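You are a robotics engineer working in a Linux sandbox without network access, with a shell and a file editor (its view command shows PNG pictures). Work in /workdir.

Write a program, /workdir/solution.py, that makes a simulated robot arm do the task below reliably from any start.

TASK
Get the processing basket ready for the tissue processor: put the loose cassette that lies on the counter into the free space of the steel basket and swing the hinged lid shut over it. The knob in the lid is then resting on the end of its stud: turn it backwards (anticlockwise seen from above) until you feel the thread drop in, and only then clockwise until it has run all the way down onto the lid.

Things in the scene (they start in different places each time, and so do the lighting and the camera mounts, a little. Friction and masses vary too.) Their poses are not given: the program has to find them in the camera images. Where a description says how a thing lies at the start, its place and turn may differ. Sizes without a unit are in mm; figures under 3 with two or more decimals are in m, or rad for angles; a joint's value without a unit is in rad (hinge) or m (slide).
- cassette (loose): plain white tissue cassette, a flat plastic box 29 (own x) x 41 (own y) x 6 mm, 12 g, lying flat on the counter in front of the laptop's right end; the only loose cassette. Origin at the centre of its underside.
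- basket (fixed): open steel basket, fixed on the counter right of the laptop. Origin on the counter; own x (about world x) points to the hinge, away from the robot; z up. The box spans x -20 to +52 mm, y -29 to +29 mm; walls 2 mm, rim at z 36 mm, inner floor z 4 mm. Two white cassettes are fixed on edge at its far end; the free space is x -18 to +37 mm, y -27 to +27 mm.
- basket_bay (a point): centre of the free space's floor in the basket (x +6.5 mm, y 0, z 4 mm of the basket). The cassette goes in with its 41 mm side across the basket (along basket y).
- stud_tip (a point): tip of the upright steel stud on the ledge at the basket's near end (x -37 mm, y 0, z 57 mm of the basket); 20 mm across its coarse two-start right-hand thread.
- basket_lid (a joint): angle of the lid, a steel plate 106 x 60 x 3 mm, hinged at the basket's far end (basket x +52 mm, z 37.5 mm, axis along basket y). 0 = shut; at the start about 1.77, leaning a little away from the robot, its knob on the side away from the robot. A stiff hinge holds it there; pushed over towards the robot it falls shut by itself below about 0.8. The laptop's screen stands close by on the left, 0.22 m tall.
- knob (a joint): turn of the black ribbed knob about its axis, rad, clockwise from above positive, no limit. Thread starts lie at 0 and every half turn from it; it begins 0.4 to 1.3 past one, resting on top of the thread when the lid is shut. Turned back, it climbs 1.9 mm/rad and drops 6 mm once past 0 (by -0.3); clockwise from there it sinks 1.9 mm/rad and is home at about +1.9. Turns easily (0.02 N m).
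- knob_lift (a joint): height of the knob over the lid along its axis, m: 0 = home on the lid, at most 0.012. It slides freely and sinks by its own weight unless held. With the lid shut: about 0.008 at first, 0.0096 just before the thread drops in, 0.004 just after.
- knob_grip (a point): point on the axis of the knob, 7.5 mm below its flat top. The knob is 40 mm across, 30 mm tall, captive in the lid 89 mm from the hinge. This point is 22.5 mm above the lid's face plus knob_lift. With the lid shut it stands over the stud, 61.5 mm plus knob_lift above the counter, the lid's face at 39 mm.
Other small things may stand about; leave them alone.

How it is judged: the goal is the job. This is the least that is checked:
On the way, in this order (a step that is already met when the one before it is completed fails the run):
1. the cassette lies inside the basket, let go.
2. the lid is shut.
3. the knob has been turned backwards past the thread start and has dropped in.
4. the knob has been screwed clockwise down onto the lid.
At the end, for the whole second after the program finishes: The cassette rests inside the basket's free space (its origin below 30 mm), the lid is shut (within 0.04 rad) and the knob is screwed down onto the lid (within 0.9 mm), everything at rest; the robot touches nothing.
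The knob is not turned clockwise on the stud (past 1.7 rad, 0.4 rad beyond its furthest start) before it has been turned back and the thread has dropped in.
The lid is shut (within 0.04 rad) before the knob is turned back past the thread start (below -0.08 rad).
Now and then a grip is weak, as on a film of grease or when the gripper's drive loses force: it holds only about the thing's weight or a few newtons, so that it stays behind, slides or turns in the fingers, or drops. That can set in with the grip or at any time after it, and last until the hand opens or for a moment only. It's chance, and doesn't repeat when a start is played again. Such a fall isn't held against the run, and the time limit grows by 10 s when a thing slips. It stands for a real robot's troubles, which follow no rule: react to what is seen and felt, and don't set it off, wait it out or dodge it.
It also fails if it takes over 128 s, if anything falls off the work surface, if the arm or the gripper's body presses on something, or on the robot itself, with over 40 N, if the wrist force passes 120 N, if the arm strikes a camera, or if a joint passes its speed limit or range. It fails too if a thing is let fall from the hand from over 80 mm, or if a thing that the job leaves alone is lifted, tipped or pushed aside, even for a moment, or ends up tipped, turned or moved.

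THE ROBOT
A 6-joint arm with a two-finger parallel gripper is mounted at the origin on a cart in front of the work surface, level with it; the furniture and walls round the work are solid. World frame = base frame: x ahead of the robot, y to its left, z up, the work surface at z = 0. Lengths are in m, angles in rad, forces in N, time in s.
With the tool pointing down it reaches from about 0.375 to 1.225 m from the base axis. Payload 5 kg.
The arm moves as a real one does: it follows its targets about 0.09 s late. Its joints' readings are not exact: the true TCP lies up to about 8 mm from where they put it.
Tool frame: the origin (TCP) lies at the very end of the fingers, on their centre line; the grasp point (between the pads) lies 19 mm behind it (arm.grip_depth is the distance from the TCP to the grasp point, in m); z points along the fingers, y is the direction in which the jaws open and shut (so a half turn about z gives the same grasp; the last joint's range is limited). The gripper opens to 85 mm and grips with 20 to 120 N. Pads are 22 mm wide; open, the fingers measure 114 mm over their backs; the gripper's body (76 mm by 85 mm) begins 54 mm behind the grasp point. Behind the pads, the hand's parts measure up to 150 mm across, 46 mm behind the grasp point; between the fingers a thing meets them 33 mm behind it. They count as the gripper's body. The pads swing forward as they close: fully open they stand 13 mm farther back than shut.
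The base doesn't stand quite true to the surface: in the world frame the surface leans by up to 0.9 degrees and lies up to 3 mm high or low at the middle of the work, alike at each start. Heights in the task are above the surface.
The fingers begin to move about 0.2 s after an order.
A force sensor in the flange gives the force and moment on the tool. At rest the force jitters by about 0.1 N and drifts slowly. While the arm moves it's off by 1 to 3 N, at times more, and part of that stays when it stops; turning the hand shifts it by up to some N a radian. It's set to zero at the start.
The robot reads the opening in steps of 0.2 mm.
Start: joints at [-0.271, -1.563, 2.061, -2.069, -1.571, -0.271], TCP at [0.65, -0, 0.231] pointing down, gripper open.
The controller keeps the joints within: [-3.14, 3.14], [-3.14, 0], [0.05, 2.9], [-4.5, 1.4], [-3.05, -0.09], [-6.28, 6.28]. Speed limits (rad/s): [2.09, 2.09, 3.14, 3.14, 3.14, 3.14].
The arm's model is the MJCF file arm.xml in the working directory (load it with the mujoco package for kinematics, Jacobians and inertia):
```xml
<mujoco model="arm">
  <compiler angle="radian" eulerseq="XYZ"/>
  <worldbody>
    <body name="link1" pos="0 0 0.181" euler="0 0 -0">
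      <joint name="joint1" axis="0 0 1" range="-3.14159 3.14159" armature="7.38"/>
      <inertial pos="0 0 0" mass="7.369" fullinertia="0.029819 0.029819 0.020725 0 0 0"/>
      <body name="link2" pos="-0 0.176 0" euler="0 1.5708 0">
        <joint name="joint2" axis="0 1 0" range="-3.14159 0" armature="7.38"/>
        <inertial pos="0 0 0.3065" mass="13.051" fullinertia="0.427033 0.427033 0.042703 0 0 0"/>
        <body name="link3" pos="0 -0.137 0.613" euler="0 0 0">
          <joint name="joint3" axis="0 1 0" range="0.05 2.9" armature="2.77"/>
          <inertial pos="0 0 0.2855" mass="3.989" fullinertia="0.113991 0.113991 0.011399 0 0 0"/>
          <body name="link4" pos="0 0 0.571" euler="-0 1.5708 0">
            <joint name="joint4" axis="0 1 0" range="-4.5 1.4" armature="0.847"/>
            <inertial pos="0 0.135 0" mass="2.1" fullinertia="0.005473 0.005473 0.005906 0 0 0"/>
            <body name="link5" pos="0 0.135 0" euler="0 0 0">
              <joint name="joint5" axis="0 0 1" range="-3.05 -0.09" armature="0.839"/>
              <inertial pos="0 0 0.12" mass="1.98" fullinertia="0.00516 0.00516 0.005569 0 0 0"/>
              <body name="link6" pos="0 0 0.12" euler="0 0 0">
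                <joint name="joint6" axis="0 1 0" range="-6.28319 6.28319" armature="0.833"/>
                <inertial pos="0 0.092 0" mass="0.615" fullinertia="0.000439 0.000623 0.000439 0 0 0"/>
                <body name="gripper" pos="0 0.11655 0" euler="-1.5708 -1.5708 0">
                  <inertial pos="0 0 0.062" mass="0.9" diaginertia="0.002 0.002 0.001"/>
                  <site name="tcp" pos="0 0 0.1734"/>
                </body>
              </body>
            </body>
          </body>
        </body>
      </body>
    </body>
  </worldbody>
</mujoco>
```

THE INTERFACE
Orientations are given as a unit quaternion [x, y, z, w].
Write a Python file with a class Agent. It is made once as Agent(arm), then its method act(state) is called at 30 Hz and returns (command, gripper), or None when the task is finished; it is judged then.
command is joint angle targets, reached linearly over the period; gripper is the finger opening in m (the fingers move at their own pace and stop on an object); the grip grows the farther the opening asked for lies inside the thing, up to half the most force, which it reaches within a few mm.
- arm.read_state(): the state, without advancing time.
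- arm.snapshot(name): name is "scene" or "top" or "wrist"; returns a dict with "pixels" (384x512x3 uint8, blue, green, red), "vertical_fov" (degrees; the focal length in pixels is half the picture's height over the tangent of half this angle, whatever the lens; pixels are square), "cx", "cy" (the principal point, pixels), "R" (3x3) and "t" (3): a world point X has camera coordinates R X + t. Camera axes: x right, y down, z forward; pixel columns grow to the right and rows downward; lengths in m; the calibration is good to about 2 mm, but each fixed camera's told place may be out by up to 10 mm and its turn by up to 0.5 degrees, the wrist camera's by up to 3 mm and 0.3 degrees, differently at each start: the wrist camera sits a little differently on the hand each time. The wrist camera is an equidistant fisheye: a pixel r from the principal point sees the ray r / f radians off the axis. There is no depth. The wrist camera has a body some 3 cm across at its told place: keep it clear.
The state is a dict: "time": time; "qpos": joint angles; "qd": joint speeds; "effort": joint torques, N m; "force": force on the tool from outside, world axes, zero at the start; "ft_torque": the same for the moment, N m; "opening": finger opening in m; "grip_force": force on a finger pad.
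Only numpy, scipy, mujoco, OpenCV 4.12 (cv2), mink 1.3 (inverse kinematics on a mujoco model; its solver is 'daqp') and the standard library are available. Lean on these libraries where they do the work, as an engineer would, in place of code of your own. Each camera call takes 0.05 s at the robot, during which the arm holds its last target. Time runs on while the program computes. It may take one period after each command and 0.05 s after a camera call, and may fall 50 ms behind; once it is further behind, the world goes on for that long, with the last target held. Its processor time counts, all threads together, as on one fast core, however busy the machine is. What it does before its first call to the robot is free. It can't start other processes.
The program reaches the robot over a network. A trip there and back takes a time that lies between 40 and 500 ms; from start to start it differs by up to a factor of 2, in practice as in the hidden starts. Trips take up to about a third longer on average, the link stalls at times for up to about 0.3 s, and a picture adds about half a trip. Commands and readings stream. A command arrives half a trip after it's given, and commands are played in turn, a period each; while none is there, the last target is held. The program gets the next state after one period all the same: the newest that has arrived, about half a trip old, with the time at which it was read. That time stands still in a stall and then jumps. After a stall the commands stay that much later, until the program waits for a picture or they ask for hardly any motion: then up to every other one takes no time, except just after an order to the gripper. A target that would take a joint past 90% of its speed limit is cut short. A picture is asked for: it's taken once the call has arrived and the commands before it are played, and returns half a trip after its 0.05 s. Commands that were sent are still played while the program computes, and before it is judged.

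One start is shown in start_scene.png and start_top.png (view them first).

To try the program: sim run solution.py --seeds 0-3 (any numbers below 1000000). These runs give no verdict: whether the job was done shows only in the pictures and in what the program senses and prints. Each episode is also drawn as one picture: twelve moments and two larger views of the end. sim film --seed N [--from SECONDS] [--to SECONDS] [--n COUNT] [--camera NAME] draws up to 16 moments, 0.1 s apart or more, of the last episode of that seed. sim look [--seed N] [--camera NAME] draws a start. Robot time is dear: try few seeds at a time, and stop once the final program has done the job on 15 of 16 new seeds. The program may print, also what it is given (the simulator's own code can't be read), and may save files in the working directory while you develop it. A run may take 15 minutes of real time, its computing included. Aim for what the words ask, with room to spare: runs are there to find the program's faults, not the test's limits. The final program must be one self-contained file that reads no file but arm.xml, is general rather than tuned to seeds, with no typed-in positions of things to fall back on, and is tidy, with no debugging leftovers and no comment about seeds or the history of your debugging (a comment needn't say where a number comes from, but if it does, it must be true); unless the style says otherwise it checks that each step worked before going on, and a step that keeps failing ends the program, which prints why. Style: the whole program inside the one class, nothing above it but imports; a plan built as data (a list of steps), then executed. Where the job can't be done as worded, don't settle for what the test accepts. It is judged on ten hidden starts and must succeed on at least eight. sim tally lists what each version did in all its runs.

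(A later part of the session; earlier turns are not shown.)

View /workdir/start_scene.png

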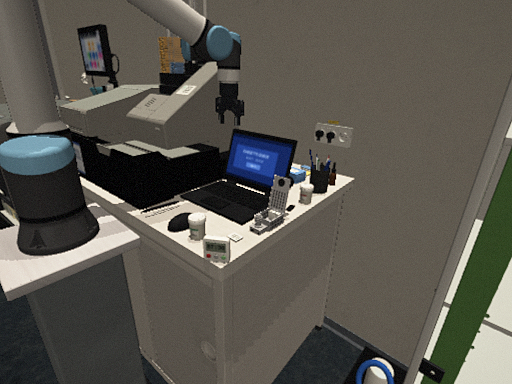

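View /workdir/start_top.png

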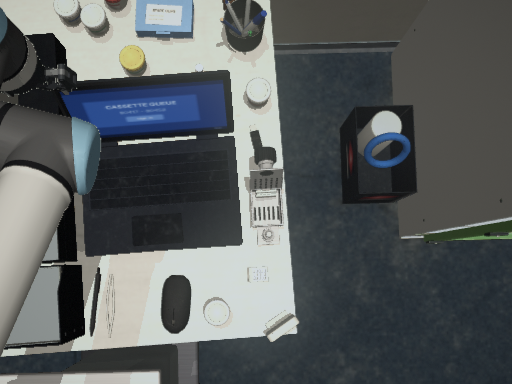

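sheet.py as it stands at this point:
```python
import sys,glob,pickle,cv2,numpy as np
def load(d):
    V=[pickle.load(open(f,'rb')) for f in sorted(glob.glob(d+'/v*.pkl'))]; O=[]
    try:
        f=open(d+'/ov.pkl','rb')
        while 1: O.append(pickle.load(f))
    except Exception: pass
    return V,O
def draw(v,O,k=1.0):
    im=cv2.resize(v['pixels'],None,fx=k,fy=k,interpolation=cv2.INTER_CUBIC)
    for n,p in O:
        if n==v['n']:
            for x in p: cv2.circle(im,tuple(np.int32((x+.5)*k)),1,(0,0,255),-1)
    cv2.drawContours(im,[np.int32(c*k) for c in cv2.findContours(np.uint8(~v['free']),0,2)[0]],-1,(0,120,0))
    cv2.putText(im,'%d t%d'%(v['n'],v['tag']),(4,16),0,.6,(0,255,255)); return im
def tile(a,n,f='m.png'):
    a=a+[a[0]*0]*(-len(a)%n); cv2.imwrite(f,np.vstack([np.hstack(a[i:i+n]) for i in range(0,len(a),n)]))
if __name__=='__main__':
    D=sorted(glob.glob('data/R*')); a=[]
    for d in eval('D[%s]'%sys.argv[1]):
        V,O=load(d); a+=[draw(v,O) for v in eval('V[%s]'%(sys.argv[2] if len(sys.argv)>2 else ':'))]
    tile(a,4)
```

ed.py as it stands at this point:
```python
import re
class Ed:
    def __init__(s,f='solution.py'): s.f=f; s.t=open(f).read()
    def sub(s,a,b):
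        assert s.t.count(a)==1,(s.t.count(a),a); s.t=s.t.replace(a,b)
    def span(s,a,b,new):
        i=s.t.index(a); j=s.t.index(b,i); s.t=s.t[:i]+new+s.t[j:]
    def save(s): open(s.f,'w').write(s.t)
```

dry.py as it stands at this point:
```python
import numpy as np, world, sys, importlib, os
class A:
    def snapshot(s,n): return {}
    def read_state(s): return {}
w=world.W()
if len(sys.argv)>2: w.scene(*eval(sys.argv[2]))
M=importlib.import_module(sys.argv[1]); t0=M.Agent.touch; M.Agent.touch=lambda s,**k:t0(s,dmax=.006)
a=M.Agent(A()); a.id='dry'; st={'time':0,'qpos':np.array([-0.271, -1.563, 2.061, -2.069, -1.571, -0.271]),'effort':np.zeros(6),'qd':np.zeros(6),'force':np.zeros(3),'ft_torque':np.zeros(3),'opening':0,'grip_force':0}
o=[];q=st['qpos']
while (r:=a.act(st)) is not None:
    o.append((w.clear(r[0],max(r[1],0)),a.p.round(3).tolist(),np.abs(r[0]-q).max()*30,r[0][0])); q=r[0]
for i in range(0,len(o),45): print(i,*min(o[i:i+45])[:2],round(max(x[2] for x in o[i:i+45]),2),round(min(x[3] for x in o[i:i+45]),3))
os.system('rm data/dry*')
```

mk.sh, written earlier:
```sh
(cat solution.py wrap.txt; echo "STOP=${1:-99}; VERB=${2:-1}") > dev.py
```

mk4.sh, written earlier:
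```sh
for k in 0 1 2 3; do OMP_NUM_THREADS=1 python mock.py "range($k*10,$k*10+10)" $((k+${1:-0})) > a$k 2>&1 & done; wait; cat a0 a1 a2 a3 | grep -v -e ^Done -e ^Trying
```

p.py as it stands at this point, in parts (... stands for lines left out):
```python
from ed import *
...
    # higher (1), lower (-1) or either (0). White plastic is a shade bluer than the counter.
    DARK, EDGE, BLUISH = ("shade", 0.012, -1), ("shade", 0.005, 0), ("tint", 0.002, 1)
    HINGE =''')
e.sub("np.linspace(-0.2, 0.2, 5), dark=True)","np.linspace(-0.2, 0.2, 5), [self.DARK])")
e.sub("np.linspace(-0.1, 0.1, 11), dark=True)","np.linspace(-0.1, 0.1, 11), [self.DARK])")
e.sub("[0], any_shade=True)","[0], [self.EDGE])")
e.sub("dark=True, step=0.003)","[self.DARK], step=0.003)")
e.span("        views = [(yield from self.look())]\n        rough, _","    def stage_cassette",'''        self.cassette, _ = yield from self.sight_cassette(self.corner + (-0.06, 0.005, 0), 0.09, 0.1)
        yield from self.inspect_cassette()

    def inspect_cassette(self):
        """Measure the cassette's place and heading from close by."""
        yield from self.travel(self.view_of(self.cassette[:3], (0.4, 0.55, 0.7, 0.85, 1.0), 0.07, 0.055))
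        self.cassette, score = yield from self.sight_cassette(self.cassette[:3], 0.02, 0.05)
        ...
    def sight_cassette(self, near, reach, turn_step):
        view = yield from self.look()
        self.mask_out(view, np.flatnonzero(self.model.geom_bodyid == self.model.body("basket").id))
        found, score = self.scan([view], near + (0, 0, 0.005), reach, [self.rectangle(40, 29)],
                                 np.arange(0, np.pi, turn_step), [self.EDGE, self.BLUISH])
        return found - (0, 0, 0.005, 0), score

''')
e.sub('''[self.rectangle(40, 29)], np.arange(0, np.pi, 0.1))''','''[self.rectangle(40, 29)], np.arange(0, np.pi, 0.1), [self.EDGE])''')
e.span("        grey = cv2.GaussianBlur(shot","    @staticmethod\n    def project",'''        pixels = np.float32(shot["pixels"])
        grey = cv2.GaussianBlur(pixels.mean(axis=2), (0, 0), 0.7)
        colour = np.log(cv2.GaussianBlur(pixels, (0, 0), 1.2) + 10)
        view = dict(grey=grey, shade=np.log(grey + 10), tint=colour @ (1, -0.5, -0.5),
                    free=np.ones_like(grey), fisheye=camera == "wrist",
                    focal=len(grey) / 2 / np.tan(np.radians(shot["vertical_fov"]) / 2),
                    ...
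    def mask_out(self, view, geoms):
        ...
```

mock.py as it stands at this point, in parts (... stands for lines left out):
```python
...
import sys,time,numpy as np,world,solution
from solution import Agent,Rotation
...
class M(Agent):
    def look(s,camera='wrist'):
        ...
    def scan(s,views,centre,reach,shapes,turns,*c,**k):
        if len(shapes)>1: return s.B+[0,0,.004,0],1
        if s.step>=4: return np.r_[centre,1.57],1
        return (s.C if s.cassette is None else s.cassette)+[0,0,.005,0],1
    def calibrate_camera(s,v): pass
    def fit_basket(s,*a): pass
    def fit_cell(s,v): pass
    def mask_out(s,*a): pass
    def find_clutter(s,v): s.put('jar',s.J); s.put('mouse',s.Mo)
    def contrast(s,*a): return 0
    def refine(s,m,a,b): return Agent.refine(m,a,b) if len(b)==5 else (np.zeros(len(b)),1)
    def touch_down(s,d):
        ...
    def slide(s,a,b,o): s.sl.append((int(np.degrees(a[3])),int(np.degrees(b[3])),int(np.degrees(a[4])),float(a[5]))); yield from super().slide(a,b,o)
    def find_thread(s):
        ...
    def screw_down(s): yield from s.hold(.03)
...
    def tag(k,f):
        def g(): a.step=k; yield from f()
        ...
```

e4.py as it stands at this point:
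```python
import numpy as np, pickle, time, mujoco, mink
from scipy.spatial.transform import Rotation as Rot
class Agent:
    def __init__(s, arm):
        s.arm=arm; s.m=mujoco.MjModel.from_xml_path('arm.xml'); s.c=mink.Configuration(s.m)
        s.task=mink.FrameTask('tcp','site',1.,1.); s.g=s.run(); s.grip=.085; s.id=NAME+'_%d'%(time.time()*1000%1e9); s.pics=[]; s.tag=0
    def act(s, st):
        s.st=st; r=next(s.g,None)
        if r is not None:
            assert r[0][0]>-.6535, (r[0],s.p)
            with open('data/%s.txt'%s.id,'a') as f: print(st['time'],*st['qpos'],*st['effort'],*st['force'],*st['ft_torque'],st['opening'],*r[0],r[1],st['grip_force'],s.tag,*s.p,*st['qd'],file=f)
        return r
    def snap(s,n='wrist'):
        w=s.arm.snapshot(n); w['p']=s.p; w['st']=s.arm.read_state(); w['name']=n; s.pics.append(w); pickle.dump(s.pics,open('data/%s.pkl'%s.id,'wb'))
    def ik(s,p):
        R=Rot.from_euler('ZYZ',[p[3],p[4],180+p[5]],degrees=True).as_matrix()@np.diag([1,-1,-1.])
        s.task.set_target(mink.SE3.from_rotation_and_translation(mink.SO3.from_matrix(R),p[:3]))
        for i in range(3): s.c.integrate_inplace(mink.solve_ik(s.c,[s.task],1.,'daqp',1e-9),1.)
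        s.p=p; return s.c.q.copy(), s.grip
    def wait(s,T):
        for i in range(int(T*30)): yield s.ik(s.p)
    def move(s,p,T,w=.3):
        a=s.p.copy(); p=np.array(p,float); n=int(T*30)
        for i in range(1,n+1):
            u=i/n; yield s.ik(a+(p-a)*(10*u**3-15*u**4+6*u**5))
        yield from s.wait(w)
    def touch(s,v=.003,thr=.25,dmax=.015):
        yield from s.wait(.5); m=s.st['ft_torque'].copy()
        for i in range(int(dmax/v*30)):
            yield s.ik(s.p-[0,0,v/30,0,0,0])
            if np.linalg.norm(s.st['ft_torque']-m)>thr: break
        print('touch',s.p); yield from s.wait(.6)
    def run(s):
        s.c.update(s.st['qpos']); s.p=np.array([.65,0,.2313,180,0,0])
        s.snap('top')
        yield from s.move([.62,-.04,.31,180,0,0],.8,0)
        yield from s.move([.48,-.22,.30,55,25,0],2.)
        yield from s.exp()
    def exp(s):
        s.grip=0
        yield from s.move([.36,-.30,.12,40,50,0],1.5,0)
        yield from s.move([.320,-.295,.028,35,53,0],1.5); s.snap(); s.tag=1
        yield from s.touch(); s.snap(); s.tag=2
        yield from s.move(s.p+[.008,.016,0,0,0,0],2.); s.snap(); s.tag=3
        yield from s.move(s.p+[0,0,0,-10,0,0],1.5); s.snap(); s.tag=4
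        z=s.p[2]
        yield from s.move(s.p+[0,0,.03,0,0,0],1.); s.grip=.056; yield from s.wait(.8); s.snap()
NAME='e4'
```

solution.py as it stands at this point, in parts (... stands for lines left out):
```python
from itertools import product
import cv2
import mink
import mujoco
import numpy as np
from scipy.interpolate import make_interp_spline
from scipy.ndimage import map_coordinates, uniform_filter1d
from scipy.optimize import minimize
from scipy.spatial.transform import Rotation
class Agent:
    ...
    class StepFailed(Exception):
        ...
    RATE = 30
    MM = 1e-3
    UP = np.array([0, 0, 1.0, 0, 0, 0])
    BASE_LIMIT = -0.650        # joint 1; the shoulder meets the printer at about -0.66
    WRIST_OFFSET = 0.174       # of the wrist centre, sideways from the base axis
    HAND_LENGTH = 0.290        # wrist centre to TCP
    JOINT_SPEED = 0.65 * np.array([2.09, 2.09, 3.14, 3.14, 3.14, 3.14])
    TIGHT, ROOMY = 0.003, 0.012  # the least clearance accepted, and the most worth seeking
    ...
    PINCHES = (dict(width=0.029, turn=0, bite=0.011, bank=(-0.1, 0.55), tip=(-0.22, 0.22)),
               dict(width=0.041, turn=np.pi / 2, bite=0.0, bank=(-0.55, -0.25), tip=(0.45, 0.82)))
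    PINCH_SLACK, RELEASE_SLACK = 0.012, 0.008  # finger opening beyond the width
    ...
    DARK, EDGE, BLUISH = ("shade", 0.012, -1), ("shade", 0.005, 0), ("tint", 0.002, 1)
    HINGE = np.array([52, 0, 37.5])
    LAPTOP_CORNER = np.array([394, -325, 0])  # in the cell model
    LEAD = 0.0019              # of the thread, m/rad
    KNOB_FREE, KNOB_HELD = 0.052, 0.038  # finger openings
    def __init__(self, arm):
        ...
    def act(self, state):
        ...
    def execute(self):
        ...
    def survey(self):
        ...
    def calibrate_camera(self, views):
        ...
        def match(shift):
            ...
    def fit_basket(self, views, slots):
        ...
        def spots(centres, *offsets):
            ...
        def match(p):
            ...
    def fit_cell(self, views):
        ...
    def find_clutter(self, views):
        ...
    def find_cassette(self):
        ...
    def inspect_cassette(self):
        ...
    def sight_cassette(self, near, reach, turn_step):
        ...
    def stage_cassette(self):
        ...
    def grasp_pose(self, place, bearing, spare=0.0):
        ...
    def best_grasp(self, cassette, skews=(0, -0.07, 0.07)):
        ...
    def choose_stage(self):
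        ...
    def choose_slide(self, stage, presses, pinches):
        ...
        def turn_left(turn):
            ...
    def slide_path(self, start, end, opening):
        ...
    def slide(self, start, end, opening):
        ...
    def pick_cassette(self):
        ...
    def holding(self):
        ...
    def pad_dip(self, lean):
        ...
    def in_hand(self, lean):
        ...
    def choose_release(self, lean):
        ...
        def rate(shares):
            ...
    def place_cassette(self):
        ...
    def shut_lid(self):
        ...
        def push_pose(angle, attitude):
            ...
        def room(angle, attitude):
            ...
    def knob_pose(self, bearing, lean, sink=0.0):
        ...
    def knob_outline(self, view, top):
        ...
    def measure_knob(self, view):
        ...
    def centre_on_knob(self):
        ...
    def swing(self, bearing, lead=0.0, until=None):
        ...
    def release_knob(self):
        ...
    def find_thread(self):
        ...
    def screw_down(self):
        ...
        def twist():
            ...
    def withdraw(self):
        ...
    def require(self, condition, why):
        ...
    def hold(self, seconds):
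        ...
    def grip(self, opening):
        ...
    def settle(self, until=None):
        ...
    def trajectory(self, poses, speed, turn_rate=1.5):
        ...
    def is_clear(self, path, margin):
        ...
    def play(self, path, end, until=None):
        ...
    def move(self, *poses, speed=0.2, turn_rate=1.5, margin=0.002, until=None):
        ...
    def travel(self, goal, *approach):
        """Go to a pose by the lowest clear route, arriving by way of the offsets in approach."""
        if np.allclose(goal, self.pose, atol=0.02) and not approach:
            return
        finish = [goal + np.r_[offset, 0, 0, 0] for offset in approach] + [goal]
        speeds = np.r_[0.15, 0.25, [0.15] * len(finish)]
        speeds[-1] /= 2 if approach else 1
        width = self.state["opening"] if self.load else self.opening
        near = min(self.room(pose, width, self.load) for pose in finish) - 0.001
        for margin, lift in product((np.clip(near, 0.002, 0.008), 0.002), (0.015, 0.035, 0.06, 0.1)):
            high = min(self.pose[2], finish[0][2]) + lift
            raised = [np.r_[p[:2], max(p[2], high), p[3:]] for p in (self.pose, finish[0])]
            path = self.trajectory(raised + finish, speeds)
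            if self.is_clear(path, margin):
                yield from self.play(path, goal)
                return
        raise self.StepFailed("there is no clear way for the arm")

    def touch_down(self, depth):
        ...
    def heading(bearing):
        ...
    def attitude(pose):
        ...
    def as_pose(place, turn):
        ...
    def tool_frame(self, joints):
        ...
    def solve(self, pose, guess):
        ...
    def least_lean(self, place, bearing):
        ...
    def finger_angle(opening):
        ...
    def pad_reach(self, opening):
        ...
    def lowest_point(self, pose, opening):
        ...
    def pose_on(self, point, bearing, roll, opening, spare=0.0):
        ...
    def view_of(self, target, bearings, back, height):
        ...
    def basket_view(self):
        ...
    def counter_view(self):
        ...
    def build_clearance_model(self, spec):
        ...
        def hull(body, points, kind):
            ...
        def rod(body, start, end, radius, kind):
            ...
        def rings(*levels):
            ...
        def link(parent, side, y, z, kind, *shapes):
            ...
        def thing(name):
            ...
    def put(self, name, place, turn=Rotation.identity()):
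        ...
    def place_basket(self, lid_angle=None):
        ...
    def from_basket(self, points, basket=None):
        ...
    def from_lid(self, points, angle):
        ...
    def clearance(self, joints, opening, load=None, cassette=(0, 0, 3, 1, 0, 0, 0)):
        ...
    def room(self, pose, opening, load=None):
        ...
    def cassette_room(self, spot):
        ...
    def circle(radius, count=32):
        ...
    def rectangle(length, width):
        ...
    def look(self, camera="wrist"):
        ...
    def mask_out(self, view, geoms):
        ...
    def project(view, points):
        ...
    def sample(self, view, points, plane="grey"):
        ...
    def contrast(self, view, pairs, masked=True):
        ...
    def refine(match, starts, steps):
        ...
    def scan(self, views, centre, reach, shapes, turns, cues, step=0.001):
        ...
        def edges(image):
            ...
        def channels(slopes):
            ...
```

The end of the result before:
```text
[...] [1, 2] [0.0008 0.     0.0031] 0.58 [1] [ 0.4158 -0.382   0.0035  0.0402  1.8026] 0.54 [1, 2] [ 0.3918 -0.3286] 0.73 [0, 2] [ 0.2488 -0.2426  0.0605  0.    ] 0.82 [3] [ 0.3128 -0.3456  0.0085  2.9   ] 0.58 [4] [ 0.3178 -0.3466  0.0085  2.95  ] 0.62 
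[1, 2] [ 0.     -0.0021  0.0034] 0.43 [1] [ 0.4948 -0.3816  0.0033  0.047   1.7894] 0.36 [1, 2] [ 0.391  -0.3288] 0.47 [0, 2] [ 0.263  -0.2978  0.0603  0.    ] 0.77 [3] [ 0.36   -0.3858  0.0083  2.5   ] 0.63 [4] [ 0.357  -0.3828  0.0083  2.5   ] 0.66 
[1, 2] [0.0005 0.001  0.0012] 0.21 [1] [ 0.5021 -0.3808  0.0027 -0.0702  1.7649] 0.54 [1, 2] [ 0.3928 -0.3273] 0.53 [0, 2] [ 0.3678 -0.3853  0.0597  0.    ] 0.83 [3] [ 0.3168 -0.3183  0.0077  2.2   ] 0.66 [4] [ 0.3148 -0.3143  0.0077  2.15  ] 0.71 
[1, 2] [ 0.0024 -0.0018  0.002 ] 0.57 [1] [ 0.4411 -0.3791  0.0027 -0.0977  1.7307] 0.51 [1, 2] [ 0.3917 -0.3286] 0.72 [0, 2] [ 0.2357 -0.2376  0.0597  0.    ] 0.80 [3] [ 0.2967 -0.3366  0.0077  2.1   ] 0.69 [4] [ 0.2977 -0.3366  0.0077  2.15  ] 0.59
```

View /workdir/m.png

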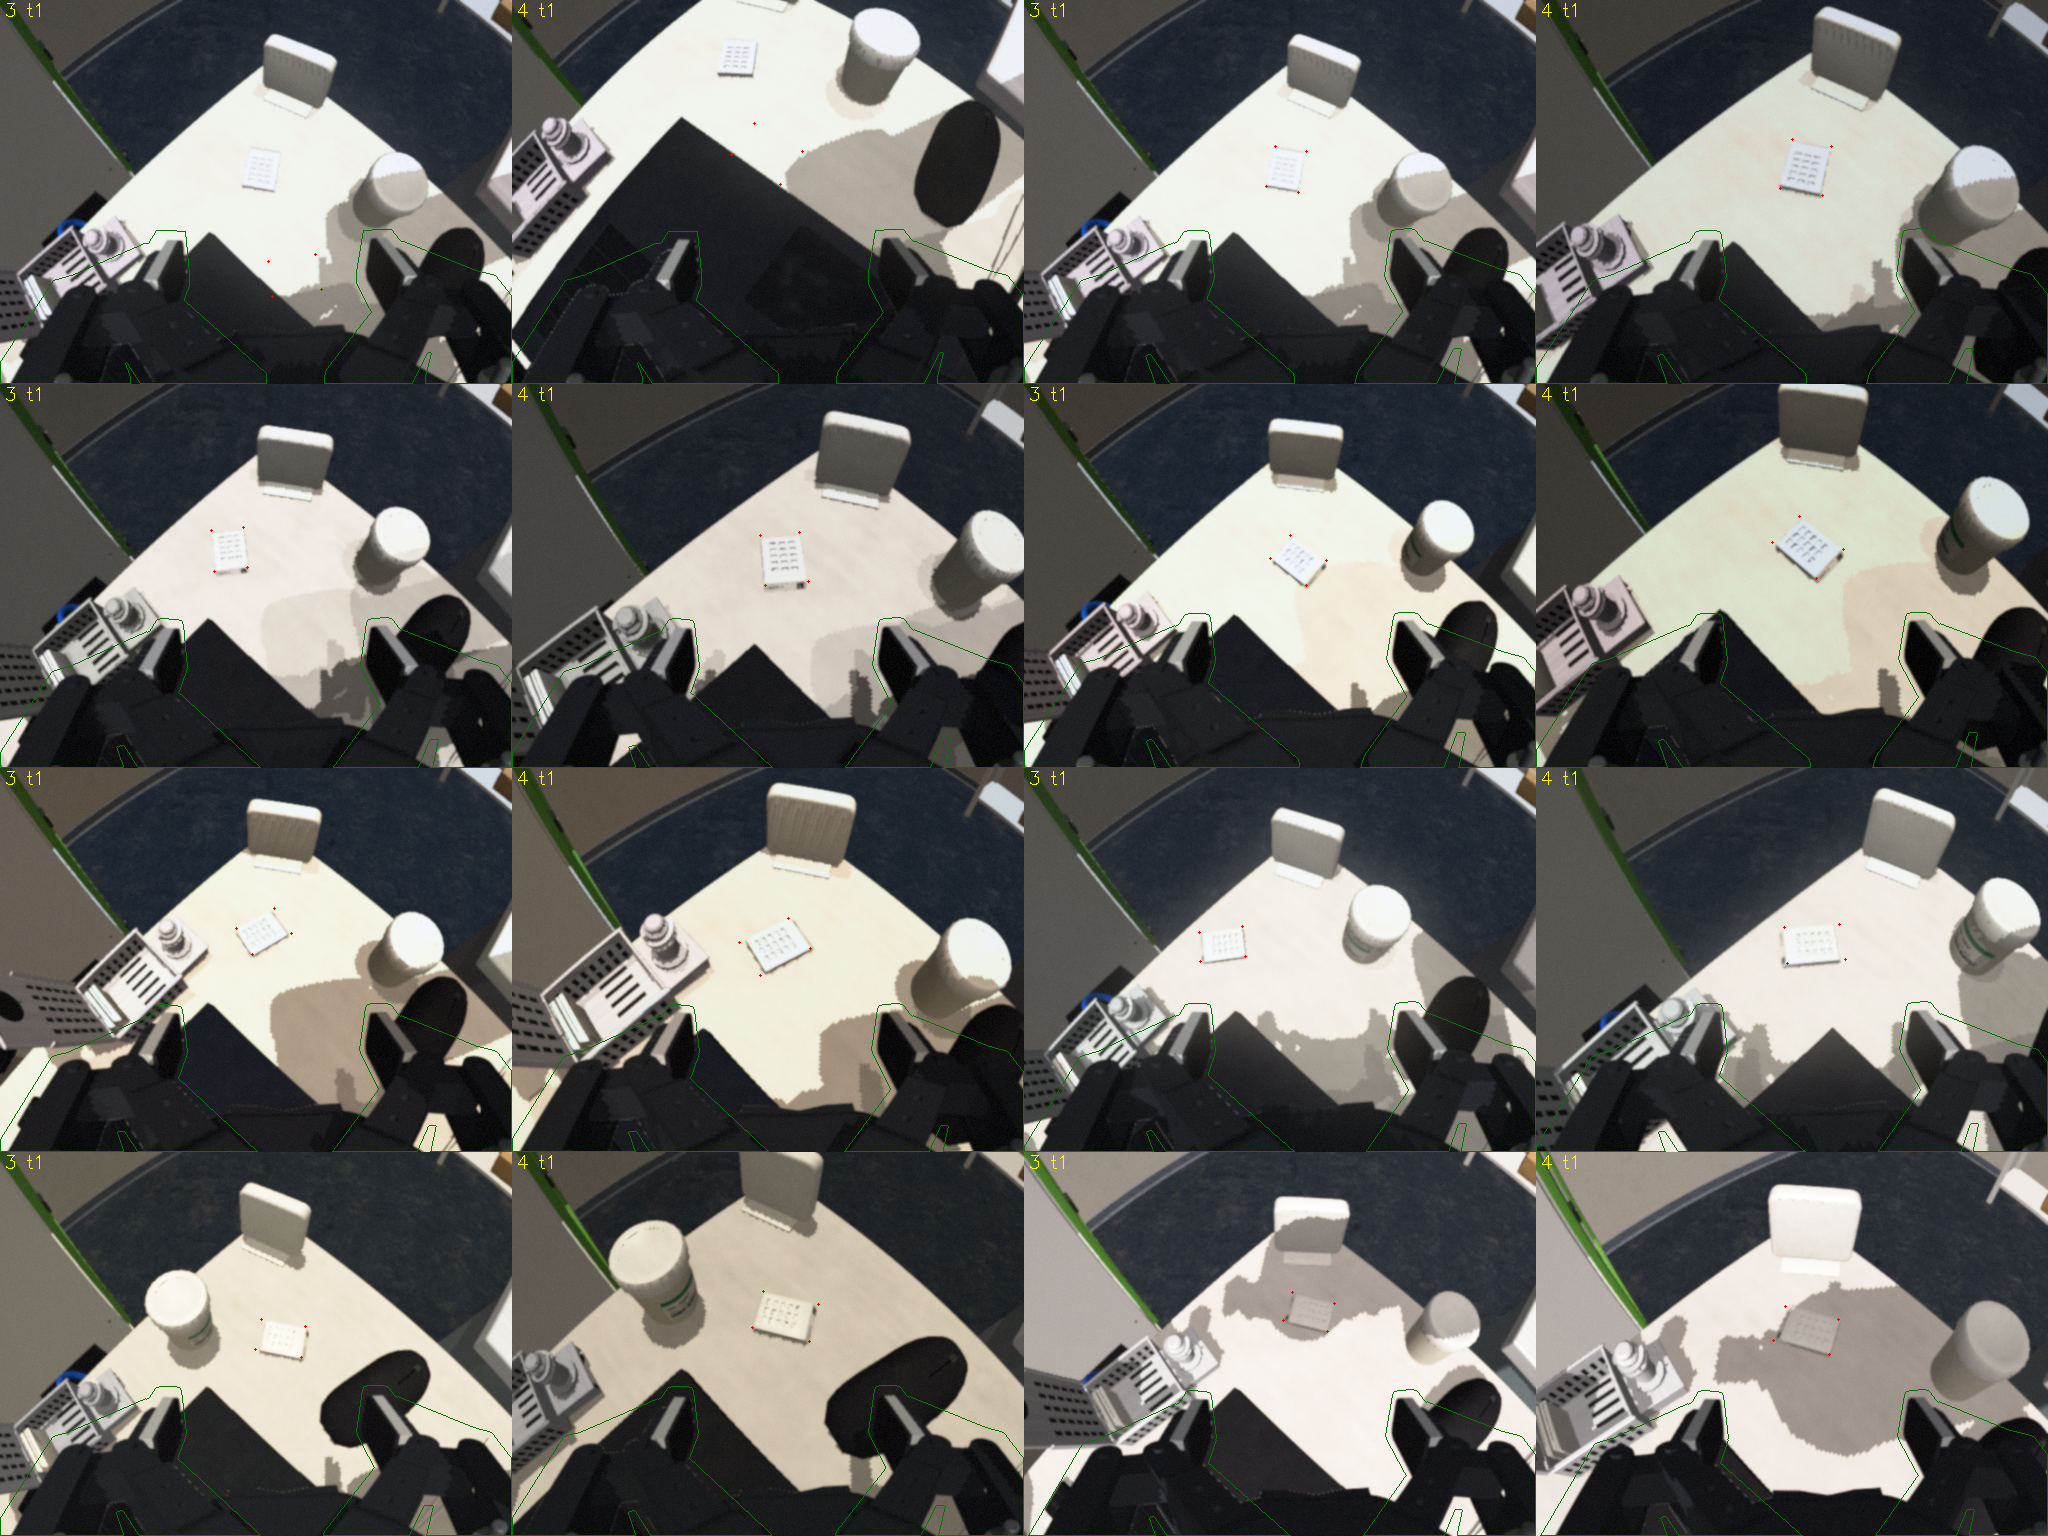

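```bash
cd /workdir; sed -i "s|s.id='data/R%d'%(time.time()\*1000%1e10)|s.id='data/R%d_%s'%(time.time()*1000%1e10,os.urandom(2).hex())|; s|'grey':None,|'grey':None,'shade':None,'tint':None,|" wrap.txt; cat >> sheet.py <<'E'
def full(v):
    p=np.float32(v['pixels']); g=cv2.GaussianBlur(p.mean(2),(0,0),.7); c=np.log(cv2.GaussianBlur(p,(0,0),1.2)+10)
    return {**v,'grey':g,'shade':np.log(g+10),'tint':c@(1,-.5,-.5),'free':np.float32(v['free'])}
def scans(d):
    import re
    return [(eval(m[1]),np.array(m[2].split(),float),float(m[3])) for m in re.finditer(r'scan (\[.*?\]) \[(.*?)\] (\S+)',open(d+'/ev.txt').read())]
E
cat > c2.py <<'E'
from sheet import *; from solution import *
a=Agent(None); o=[];o2=[]
for d in sorted(glob.glob('data/R*'))[-7:]:
    V,O=load(d); n,c,_=scans(d)[-1]; v=full(V[n[0]]); u=np.arange(-28,28,.2)
    X=a.from_basket(np.stack(np.meshgrid(u,u,[1]),-1)[:,:,0],c); p=np.float32(a.project(v,X))
    r=cv2.remap(v['pixels'],p[...,0],p[...,1],cv2.INTER_CUBIC); t=cv2.remap(np.float32(v['tint']),p[...,0],p[...,1],cv2.INTER_CUBIC)
    for r,l in ((cv2.normalize(r,None,0,255,32),o),(cv2.cvtColor(np.uint8(cv2.normalize(t,None,0,255,32)),8),o2)):
        r[40::50,::4]=(0,0,255); r[::4,40::50]=(0,0,255); l.append(r)
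tile(o+o2,7)
E
python c2.py
```

View /workdir/m.png

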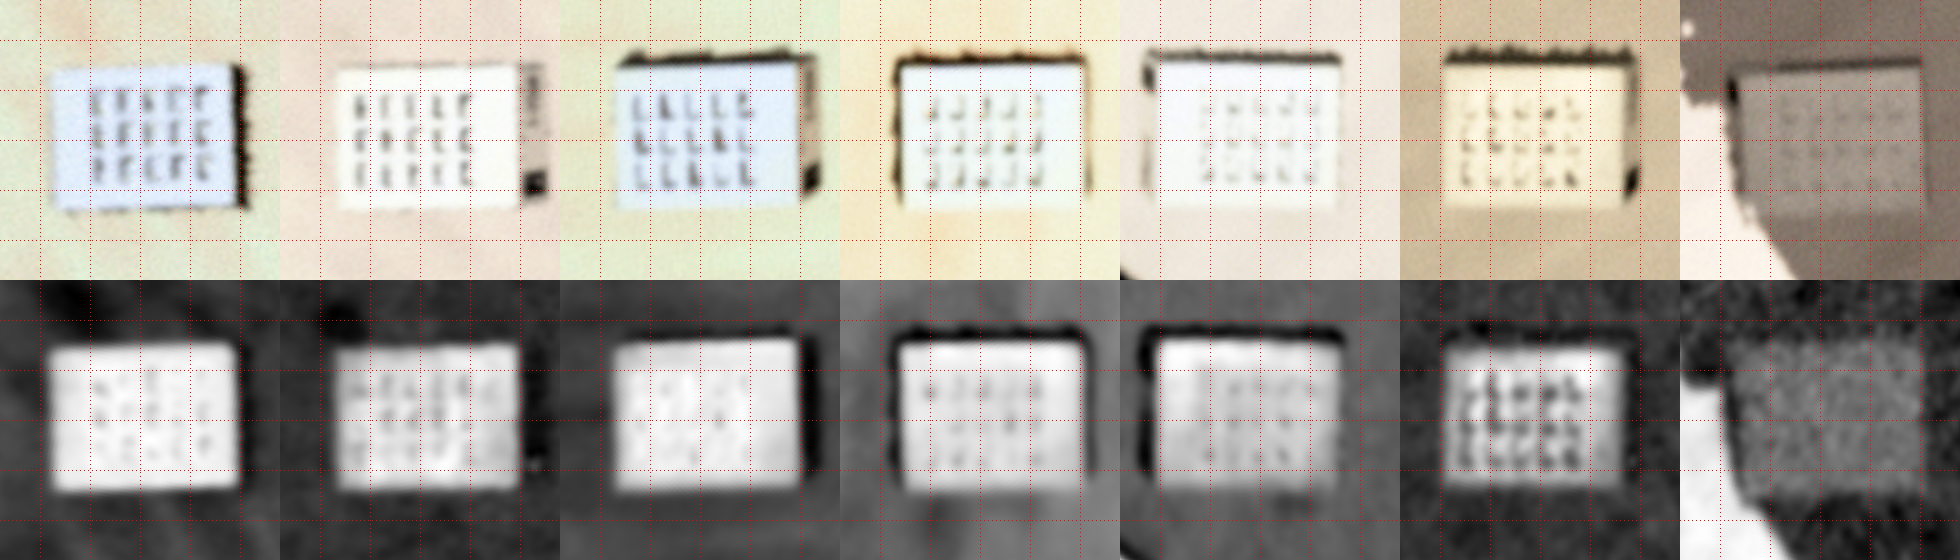

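```bash
cd /workdir; cat > p.py <<'E'
from ed import *
e=Ed()
e.span("        found, score = self.scan([view], near","    def stage_cassette",'''        face, score = self.scan([view], near + (0, 0, 0.006), reach, [self.rectangle(37, 29)],
                                np.arange(0, np.pi, turn_step), [self.EDGE, self.BLUISH])

        # The top face stops 4 mm short of the end that has the printed bevel, and its dimples
        # run close to the other end.
        def marks(*xs):
            lines = [[(x, y, 0) for y in np.arange(-11, 11.5, 1)] for x in xs]
            shade, _ = self.sample(view, self.from_basket(lines, face), "shade")
            return np.abs(np.diff(shade)).clip(0, 0.02).mean()

        bevel = np.tanh((marks(-15, -14, 19.5, 20.5) - marks(15, 14, -19.5, -20.5)) / 0.002)
        return np.r_[self.from_basket((2 * bevel, 0, -6), face), face[3]], score

''')
e.sub("[self.rectangle(40, 29)], np.arange(0, np.pi, 0.1)","[self.rectangle(38, 29)], np.arange(0, np.pi, 0.1)")
e.sub('''        speeds = np.r_[0.15, 0.25, [0.15] * len(finish)]
        speeds[-1] /= 2 if approach else 1
''','''        speeds = np.r_[0.15, 0.25, 0.15, [0.07] * len(approach)]
''')
e.save()
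E
python p.py; cat > c3.py <<'E'
from sheet import *; from solution import *
np.set_printoptions(precision=4,suppress=True)
class A(Agent):
    def look(s): 
        return s.v; yield
    def mask_out(s,*a): pass
a=A(None); o=[]
def run(g):
    try: next(g)
    except StopIteration as e: return e.value
for d in sorted(glob.glob('data/R*'))[-7:]:
  V,O=load(d)
  for k in (-2,-1):
    n,c,_=scans(d)[k]; v=a.v=full(V[n[0]]); u=np.arange(-28,28,.2)
    c,sc=run(a.sight_cassette(c[:3]-(0,0,.005),.02,.05)); print(c,round(sc,2),end=' ' if k==-2 else '\n')
  X=a.from_basket(np.stack(np.meshgrid(u,u,[6]),-1)[:,:,0],c); p=np.float32(a.project(v,X))
  r=cv2.normalize(cv2.remap(v['pixels'],p[...,0],p[...,1],cv2.INTER_CUBIC),None,0,255,32); cv2.rectangle(r,(37,67),(242,212),(0,0,255)); o.append(r)
tile(o,7)
E
python c3.py; bash mk4.sh | grep -A1 Giving | cut -c1-190
```

View /workdir/m.png

```text
[ 0.321  -0.3398  0.003   0.65  ] 0.74 [ 0.3222 -0.3388  0.003   0.6   ] 0.8
[ 0.3388 -0.3622  0.0025  0.95  ] 0.79 [ 0.3378 -0.3622  0.0025  0.95  ] 0.85
[ 0.3174 -0.3265  0.0021  1.65  ] 0.78 [ 0.3173 -0.3265  0.0021  1.7   ] 0.84
[ 0.317  -0.3468  0.0035  2.95  ] 0.78 [ 0.3175 -0.3459  0.0035  2.95  ] 0.8
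[ 0.3593 -0.385   0.0033  2.5   ] 0.82 [ 0.3616 -0.385   0.0033  2.5   ] 0.82
[ 0.3146 -0.3147  0.0027  2.2   ] 0.86 [ 0.3146 -0.3137  0.0027  2.2   ] 0.87
[ 0.2968 -0.3363  0.0027  2.15  ] 0.76 [ 0.2978 -0.3363  0.0027  2.15  ] 0.71
```

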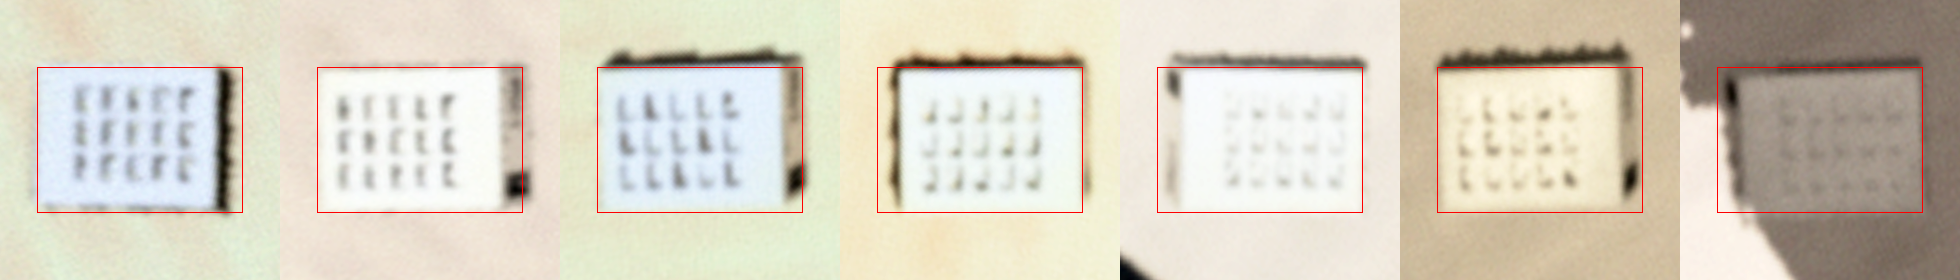

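```bash
cd /workdir; cat > p.py <<'E'
from ed import *
e=Ed()
e.span("        def marks(*xs):","        return np.r_[self.from_basket((2 * bevel",'''        def marks(xs):
            lines = [[(x, y, 0) for y in range(-11, 12)] for x in xs]
            shade, _ = self.sample(view, self.from_basket(lines, face), "shade")
            return np.abs(np.diff(shade)).clip(0, 0.01).mean()

        dimples, label = np.arange(11, 15), np.array([19.5, 20.5])
        bevel = np.tanh(1500 * (marks(-dimples) - marks(dimples)) + 200 * (marks(label) - marks(-label)))
''')
e.save()
E
python p.py; python c3.py; sed -i 's/    def fit_cell(s,v): pass/&\n    def sample(s,v,p,*a): return 0*p[...,0],0/; s/+\[0,0,.005,0\],1/+[0,0,.006,0],1/' mock.py;  bash mk4.sh | grep -A1 -e Giving -e Error | cut -c1-190; bash mk.sh; sim run dev.py --seeds 7; python sheet.py -1: 3:
```

View /workdir/m.png

```text
[ 0.318  -0.3421  0.003   0.65  ] 0.74 [ 0.319 -0.341  0.003  0.6  ] 0.8
[ 0.3388 -0.3622  0.0025  0.95  ] 0.79 [ 0.3378 -0.3622  0.0025  0.95  ] 0.85
[ 0.3174 -0.3265  0.0021  1.65  ] 0.78 [ 0.3173 -0.3265  0.0021  1.7   ] 0.84
[ 0.3138 -0.3462  0.0035  2.95  ] 0.78 [ 0.3138 -0.3452  0.0035  2.95  ] 0.8
[ 0.3606 -0.386   0.0033  2.5   ] 0.82 [ 0.3616 -0.385   0.0033  2.5   ] 0.82
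[ 0.3146 -0.3147  0.0027  2.2   ] 0.86 [ 0.3146 -0.3137  0.0027  2.2   ] 0.87
[ 0.2968 -0.3363  0.0027  2.15  ] 0.76 [ 0.2978 -0.3363  0.0027  2.15  ] 0.71
Giving up: could not slide the cassette within reach: no fingertip reaches the cassette past the printer and the basket
1 T [5 7 0 0 0 0 0 0 0 0] cl [25 19 25 25 25 25 25 25 25 25] cpu 2  [] 0.029 [ 0.467 -0.092] None
--
Giving up: could not shut the lid: there is no clear way for the arm
4 T [5 2 6 4 5 0 0 0 0 0] cl [25 25  8  8  4 25 25 25 25 25] cpu 2  [(35, 56, 67, 0.0)] 0.029 [0.501 0.009] None
--
Giving up: could not shut the lid: there is no clear way for the arm
10 T [5 2 6 4 5 0 0 0 0 0] cl [25 25  7 10  4 25 25 25 25 25] cpu 2  [(28, 49, 62, 0.0)] 0.029 [0.504 0.002] None
--
Giving up: could not shut the lid: there is no clear way for the arm
17 T [5 2 6 4 4 0 0 0 0 0] cl [25 25  9  9  4 25 25 25 25 25] cpu 2  [(49, 11, 66, 0.0)] 0.029 [ 0.492 -0.039] None
Giving up: could not shut the lid: there is no clear way for the arm
18 T [5 2 6 4 4 0 0 0 0 0] cl [25 25  8 10  4 25 25 25 25 25] cpu 2  [(45, 11, 68, 0.0)] 0.029 [ 0.464 -0.073] None
--
Giving up: could not slide the cassette within reach: no fingertip reaches the cassette past the printer and the basket
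26 T [5 7 0 0 0 0 0 0 0 0] cl [25 25 25 25 25 25 25 25 25 25] cpu 2  [] 0.041 [ 0.404 -0.013] None
--
Giving up: could not shut the lid: there is no clear way for the arm
30 T [5 2 7 4 4 0 0 0 0 0] cl [25 25  8 11  4 25 25 25 25 25] cpu 2  [(45, 32, 68, 0.0)] 0.029 [ 0.483 -0.083] None
Giving up: could not slide the cassette within reach: no fingertip reaches the cassette past the printer and the basket
31 T [5 7 0 0 0 0 0 0 0 0] cl [25 15 25 25 25 25 25 25 25 25] cpu 1  [] 0.029 [0.497 0.06 ] None
seed 7: stopped at 9.77 s: the arm or the gripper's body pressed on something with over 40 N (arm upper on cassette_printer_c6) (9.77 s, 1.61 s of it while the program computed)
  peaks (forces smoothed over 0.04 s; joint_speed as a share of its limit): {'wrist_N': 2.52, 'joint_speed': 0.44}
  printed:
    data/R9219429149_8d26
    0.0 == survey the counter cpu 0.3
    0.5 scan [0] [ 0.4789 -0.3628  0.004   0.    ] 0.88
    5.0 refine [1, 2] [-0.0001 -0.0002  0.0034] 0.41
    5.0 scan [1] [ 0.4779 -0.3668  0.004  -0.04  ] 0.99
    5.0 refine [1] [ 0.4777 -0.3739  0.0035 -0.0583  1.7404] 0.42
    5.0 refine [1, 2] [ 0.3927 -0.3276] 0.60
    5.0 scan [0, 2] [ 0.2437 -0.2626  0.0605  0.    ] 0.60
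    5.0 scan [0] [ 0.2747 -0.1886  0.0185  0.    ] 0.95
    5.0 == find the cassette cpu 0.7
    5.8 scan [3] [ 0.3377 -0.3646  0.0095  0.9   ] 0.76
    7.3 scan [4] [ 0.337  -0.364   0.0095  0.95  ] 0.83
    7.3 == slide the cassette within reach cpu 1.0
    7.3 refine [] [0.3735 0.1017 0.6459 0.5002 0.653 ] -0.08
    7.3 choose_release [ 0.4879 -0.3683  0.0516  1.5441  0.8647 -0.0445]
    7.3 choose_stage (array([ 0.3307, -0.2726,  0.0035]), array([0.32, 0.38, 0.44, 0.5 , 0.56, 0.62, 0.68, 0.74]), array([0.38, 0.44, 0.5 , 0.56, 0.62, 0.68, 0.74]))
    7.3 choose_slide (array([ 0.3353, -0.3657,  0.0196,  0.86  ,  1.1335,  0.    ]), array([ 0.3245, -0.2755,  0.0181,  0.44  ,  0.8723,  0.    ]), 0.008)
seed 7 drawn, picture: /workdir/pics/film_21_7.png
1 run
```

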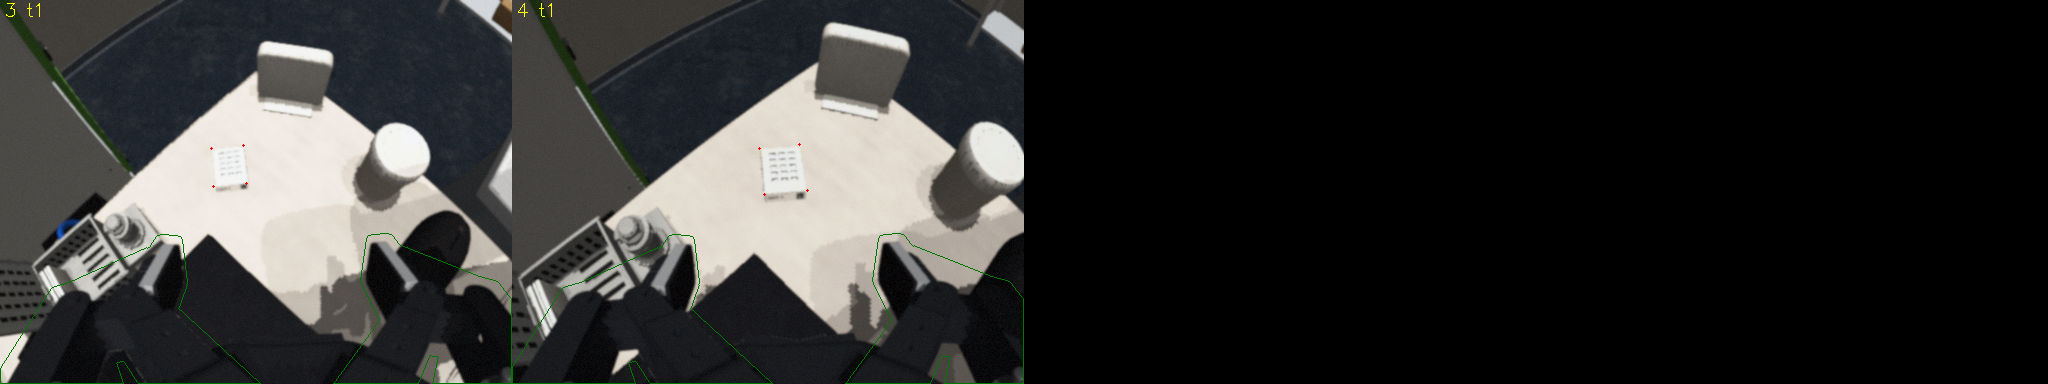

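```bash
cd /workdir; python -c "
import numpy as np,glob
np.set_printoptions(precision=4,suppress=True,linewidth=200)
L=np.loadtxt(sorted(glob.glob('data/R*'))[-1]+'/log.txt'); print(L[-30:][:,[0,1,2,7,8,20,21,22]])
L=np.loadtxt(glob.glob('data/e4*txt')[0]); print(L[L[:,1]<-.635][::40,1:4])
"; sim film --seed 7 --from 9.6 --to 9.77 --n 1 --camera top; sim film --seed 7 --from 9.77 --to 9.77 --n 1 --camera scene
```

View /workdir/pics/film_21_7.png

```text
[[  8.6583  -0.6373  -1.3798  -0.1814 -42.6614  -0.6373  -1.414    2.4416]
 [  8.6833  -0.6373  -1.3798  -0.1873 -42.6553  -0.6372  -1.4228   2.4394]
 [  8.7167  -0.6373  -1.3798  -0.1896 -42.6646  -0.637   -1.4304   2.4374]
 [  8.7583  -0.6373  -1.3798  -0.1011 -43.8294  -0.6365  -1.4357   2.436 ]
 [  8.7917  -0.6373  -1.3801   0.0286 -45.548   -0.6359  -1.4377   2.4353]
 [  8.8333  -0.6373  -1.3809   0.2288 -48.3614  -0.6352  -1.4356   2.4358]
 [  8.8667  -0.6373  -1.3823   0.2798 -44.908   -0.6344  -1.4294   2.4374]
 [  8.8917  -0.6373  -1.3837   0.0131 -48.0289  -0.6339  -1.4188   2.4402]
 [  8.925   -0.6373  -1.3862   0.5876 -53.3392  -0.6338  -1.4046   2.4441]
 [  8.9583  -0.6373  -1.3901   0.8359 -54.7812  -0.6344  -1.3871   2.4488]
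 [  8.9917  -0.6373  -1.3955   0.8319 -53.9223  -0.6358  -1.3675   2.4539]
 [  9.025   -0.6373  -1.4023   0.6506 -50.1901  -0.6379  -1.3466   2.4591]
 [  9.0583  -0.6373  -1.41     0.276  -43.9682  -0.6405  -1.3258   2.464 ]
 [  9.0917  -0.6371  -1.4179  -0.8652 -32.0488  -0.6431  -1.3056   2.4684]
 [  9.1167  -0.637   -1.4231  -0.051  -32.6835  -0.6455  -1.2865   2.472 ]
 [  9.15    -0.6367  -1.4291  -0.5385 -26.1036  -0.6474  -1.2688   2.475 ]
 [  9.1667  -0.6365  -1.4313  -0.9109 -21.365   -0.6488  -1.2527   2.4772]
 [  9.2     -0.6359  -1.4339  -1.8116 -14.6207  -0.6496  -1.238    2.4788]
 [  9.2333  -0.6353  -1.4333  -2.9134 -10.1157  -0.65    -1.2243   2.4799]
 [  9.25    -0.635   -1.4315  -3.4964  -9.8676  -0.6502  -1.2113   2.4807]
 [  9.2833  -0.6344  -1.4252  -4.6582  -9.3493  -0.6502  -1.1986   2.4813]
 [  9.3583  -0.6345  -1.3976  -5.933  -18.6409  -0.6502  -1.1859   2.4818]
 [  9.3917  -0.6354  -1.3805  -5.4741 -26.246   -0.6502  -1.1733   2.4822]
 [  9.425   -0.6369  -1.3616  -3.9729 -34.4461  -0.6502  -1.1612   2.4824]
 [  9.4583  -0.639   -1.3417  -1.9861 -41.7169  -0.6502  -1.1497   2.4826]
 [  9.4917  -0.6412  -1.3217   0.1137 -47.798   -0.6502  -1.1389   2.4826]
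 [  9.5333  -0.6441  -1.2975   2.4243 -53.6203  -0.6502  -1.1291   2.4826]
 [  9.5667  -0.6461  -1.2794   3.4754 -56.1438  -0.6502  -1.1203   2.4825]
 [  9.6     -0.6476  -1.2625   3.7243 -56.8905  -0.6502  -1.1126   2.4824]
 [  9.6     -0.6476  -1.2625   3.7243 -56.8905  -0.6502  -1.1059   2.4823]]
[[-0.6351 -1.3235  2.4472]
 [-0.6394 -1.2975  2.4545]
 [-0.6394 -1.288   2.4557]
 [-0.6394 -1.2785  2.4568]
 [-0.6394 -1.2694  2.4575]
 [-0.6361 -1.2651  2.3741]
 [-0.6364 -1.3254  2.3636]]
picture: /workdir/pics/part_2_7.png
picture: /workdir/pics/part_3_7.png
```

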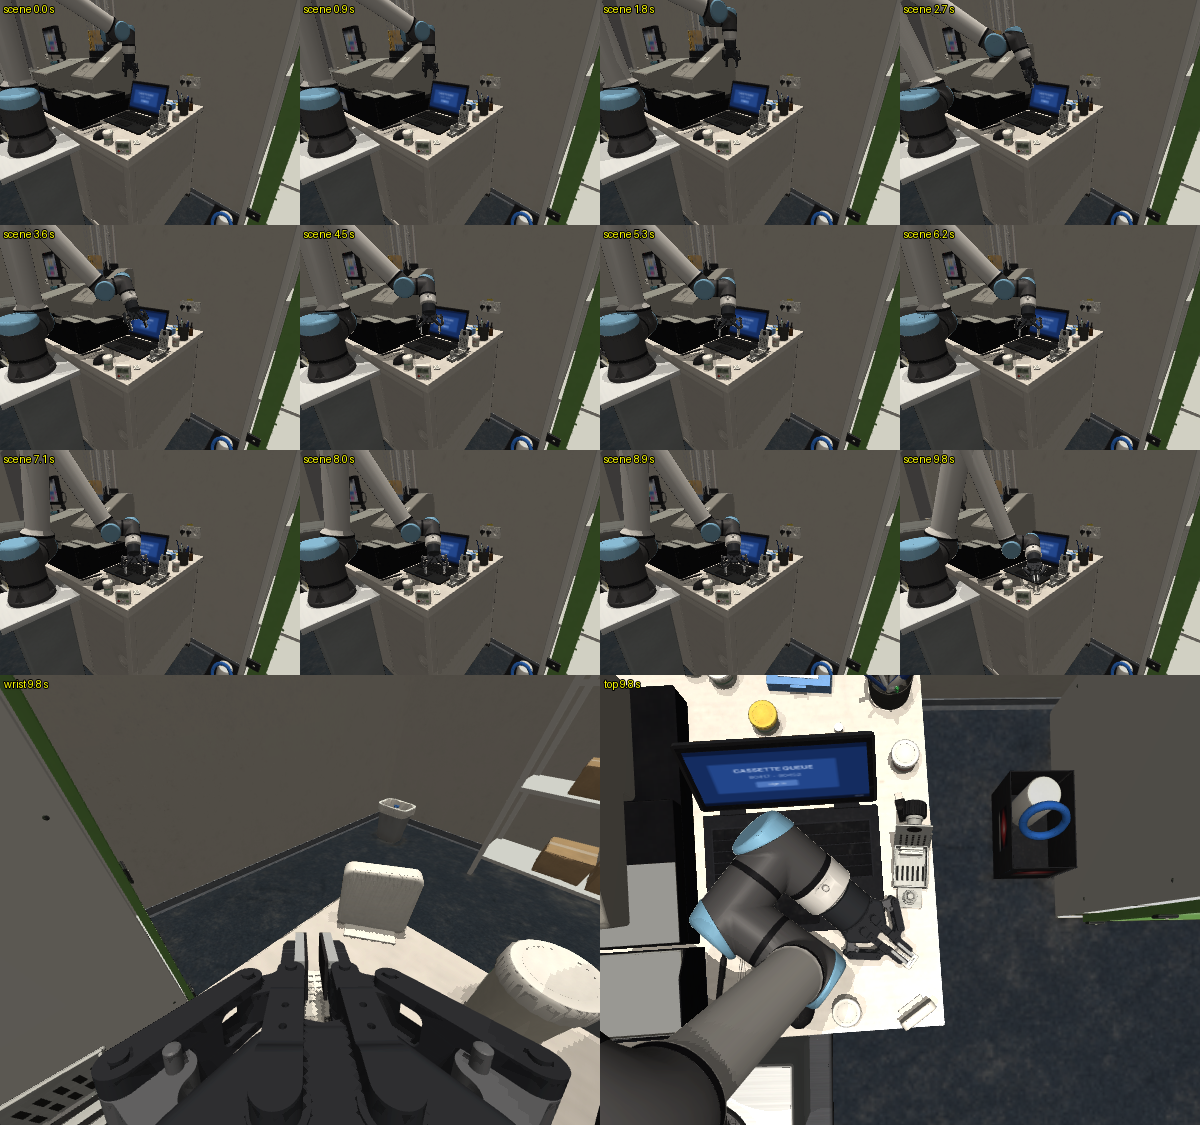

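```bash
cd /workdir; (sed 's/assert r\[0\]\[0\]>-.6535/assert r[0][0]>-.67/' base.txt; cat <<'E'
    def jm(s,b,T):
        a=s.q.copy(); n=int(T*30)
        for i in range(1,n+25):
            u=min(1,i/n); s.q=a+(b-a)*(10*u**3-15*u**4+6*u**5); yield s.q,s.grip
    def exp(s):
        yield from s.move([.55,-.35,.45,50,50,0],2.); s.q=s.c.q.copy(); q1=-.626
        for q2 in (-.92,-1.05,-1.18,-1.31,-1.44):
            yield from s.jm(np.array([q1,q2,.6-q2,-3.3,-2.8,1.6]),2.5 if q2==-.92 else 1)
            e0=s.st['effort'][0]; hit=None
            for i in range(500):
                s.q=s.q-[.0011/30,0,0,0,0,0]; yield s.q,s.grip
                if s.st['effort'][0]<e0-.35: hit=s.st['qpos'][0]; break
            q1=s.q[0]+.0012; s.q=s.q+[.0006,0,0,0,0,0]; e=[]
            for r in s.jm(np.r_[q1,s.q[1:]],.2): e.append(s.st['effort'][0]-e0); yield r
            print(q2,hit,min(e))
            if hit is None: return
NAME='e5'
E
) > e5.py; python dry.py e5 | cut -c1-60 | head -9; sim run e5.py --seeds 7-8
```

```text
-0.92 None 0.0
0 (0.0194, 'pad1', 'screen') [0.65, -0.0, 0.231, 180.0, 0.0,
45 (0.03, '', '') [0.48, -0.22, 0.3, 55.0, 25.0, 0.0] 1.92 -
90 (0.03, '', '') [0.48, -0.221, 0.301, 54.975, 25.127, 0.0]
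135 (0.03, '', '') [0.54, -0.332, 0.429, 50.709, 46.456, 0.0
180 (0.03, '', '') [0.55, -0.35, 0.45, 50.0, 50.0, 0.0] 1.3 
225 (0.03, '', '') [0.55, -0.35, 0.45, 50.0, 50.0, 0.0] 0.35
270 (0.03, '', '') [0.55, -0.35, 0.45, 50.0, 50.0, 0.0] 0.0 
315 (0.03, '', '') [0.55, -0.35, 0.45, 50.0, 50.0, 0.0] 0.0 
seed 7: ran (58.48 s)
  peaks (forces smoothed over 0.04 s; joint_speed as a share of its limit): {'wrist_N': 1.59, 'joint_speed': 0.6}
  printed:
    -0.92 -0.6376471273516476 -0.6696412047848297
    -1.05 -0.6418511399635973 -0.6557460049995013
    -1.18 -0.6469341917465619 -0.7323121945264163
    -1.31 -0.6507884508718121 -0.4974826222944085
    -1.44 -0.6600195278057512 -0.9053387081570338
seed 8: ran (58.51 s)
  peaks (forces smoothed over 0.04 s; joint_speed as a share of its limit): {'wrist_N': 1.85, 'joint_speed': 0.59}
  printed:
    -0.92 -0.6377816872430055 -0.6101788927413052
    -1.05 -0.6420298415919683 -0.6861176091922144
    -1.18 -0.646921573944529 -0.7458284952399334
    -1.31 -0.6508593147718614 -0.4707999517551048
    -1.44 -0.6599946301590589 -0.9145598369619465
seed 7 drawn, picture: /workdir/pics/film_23_7.png
seed 8 drawn, picture: /workdir/pics/film_23_8.png
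2 run
```

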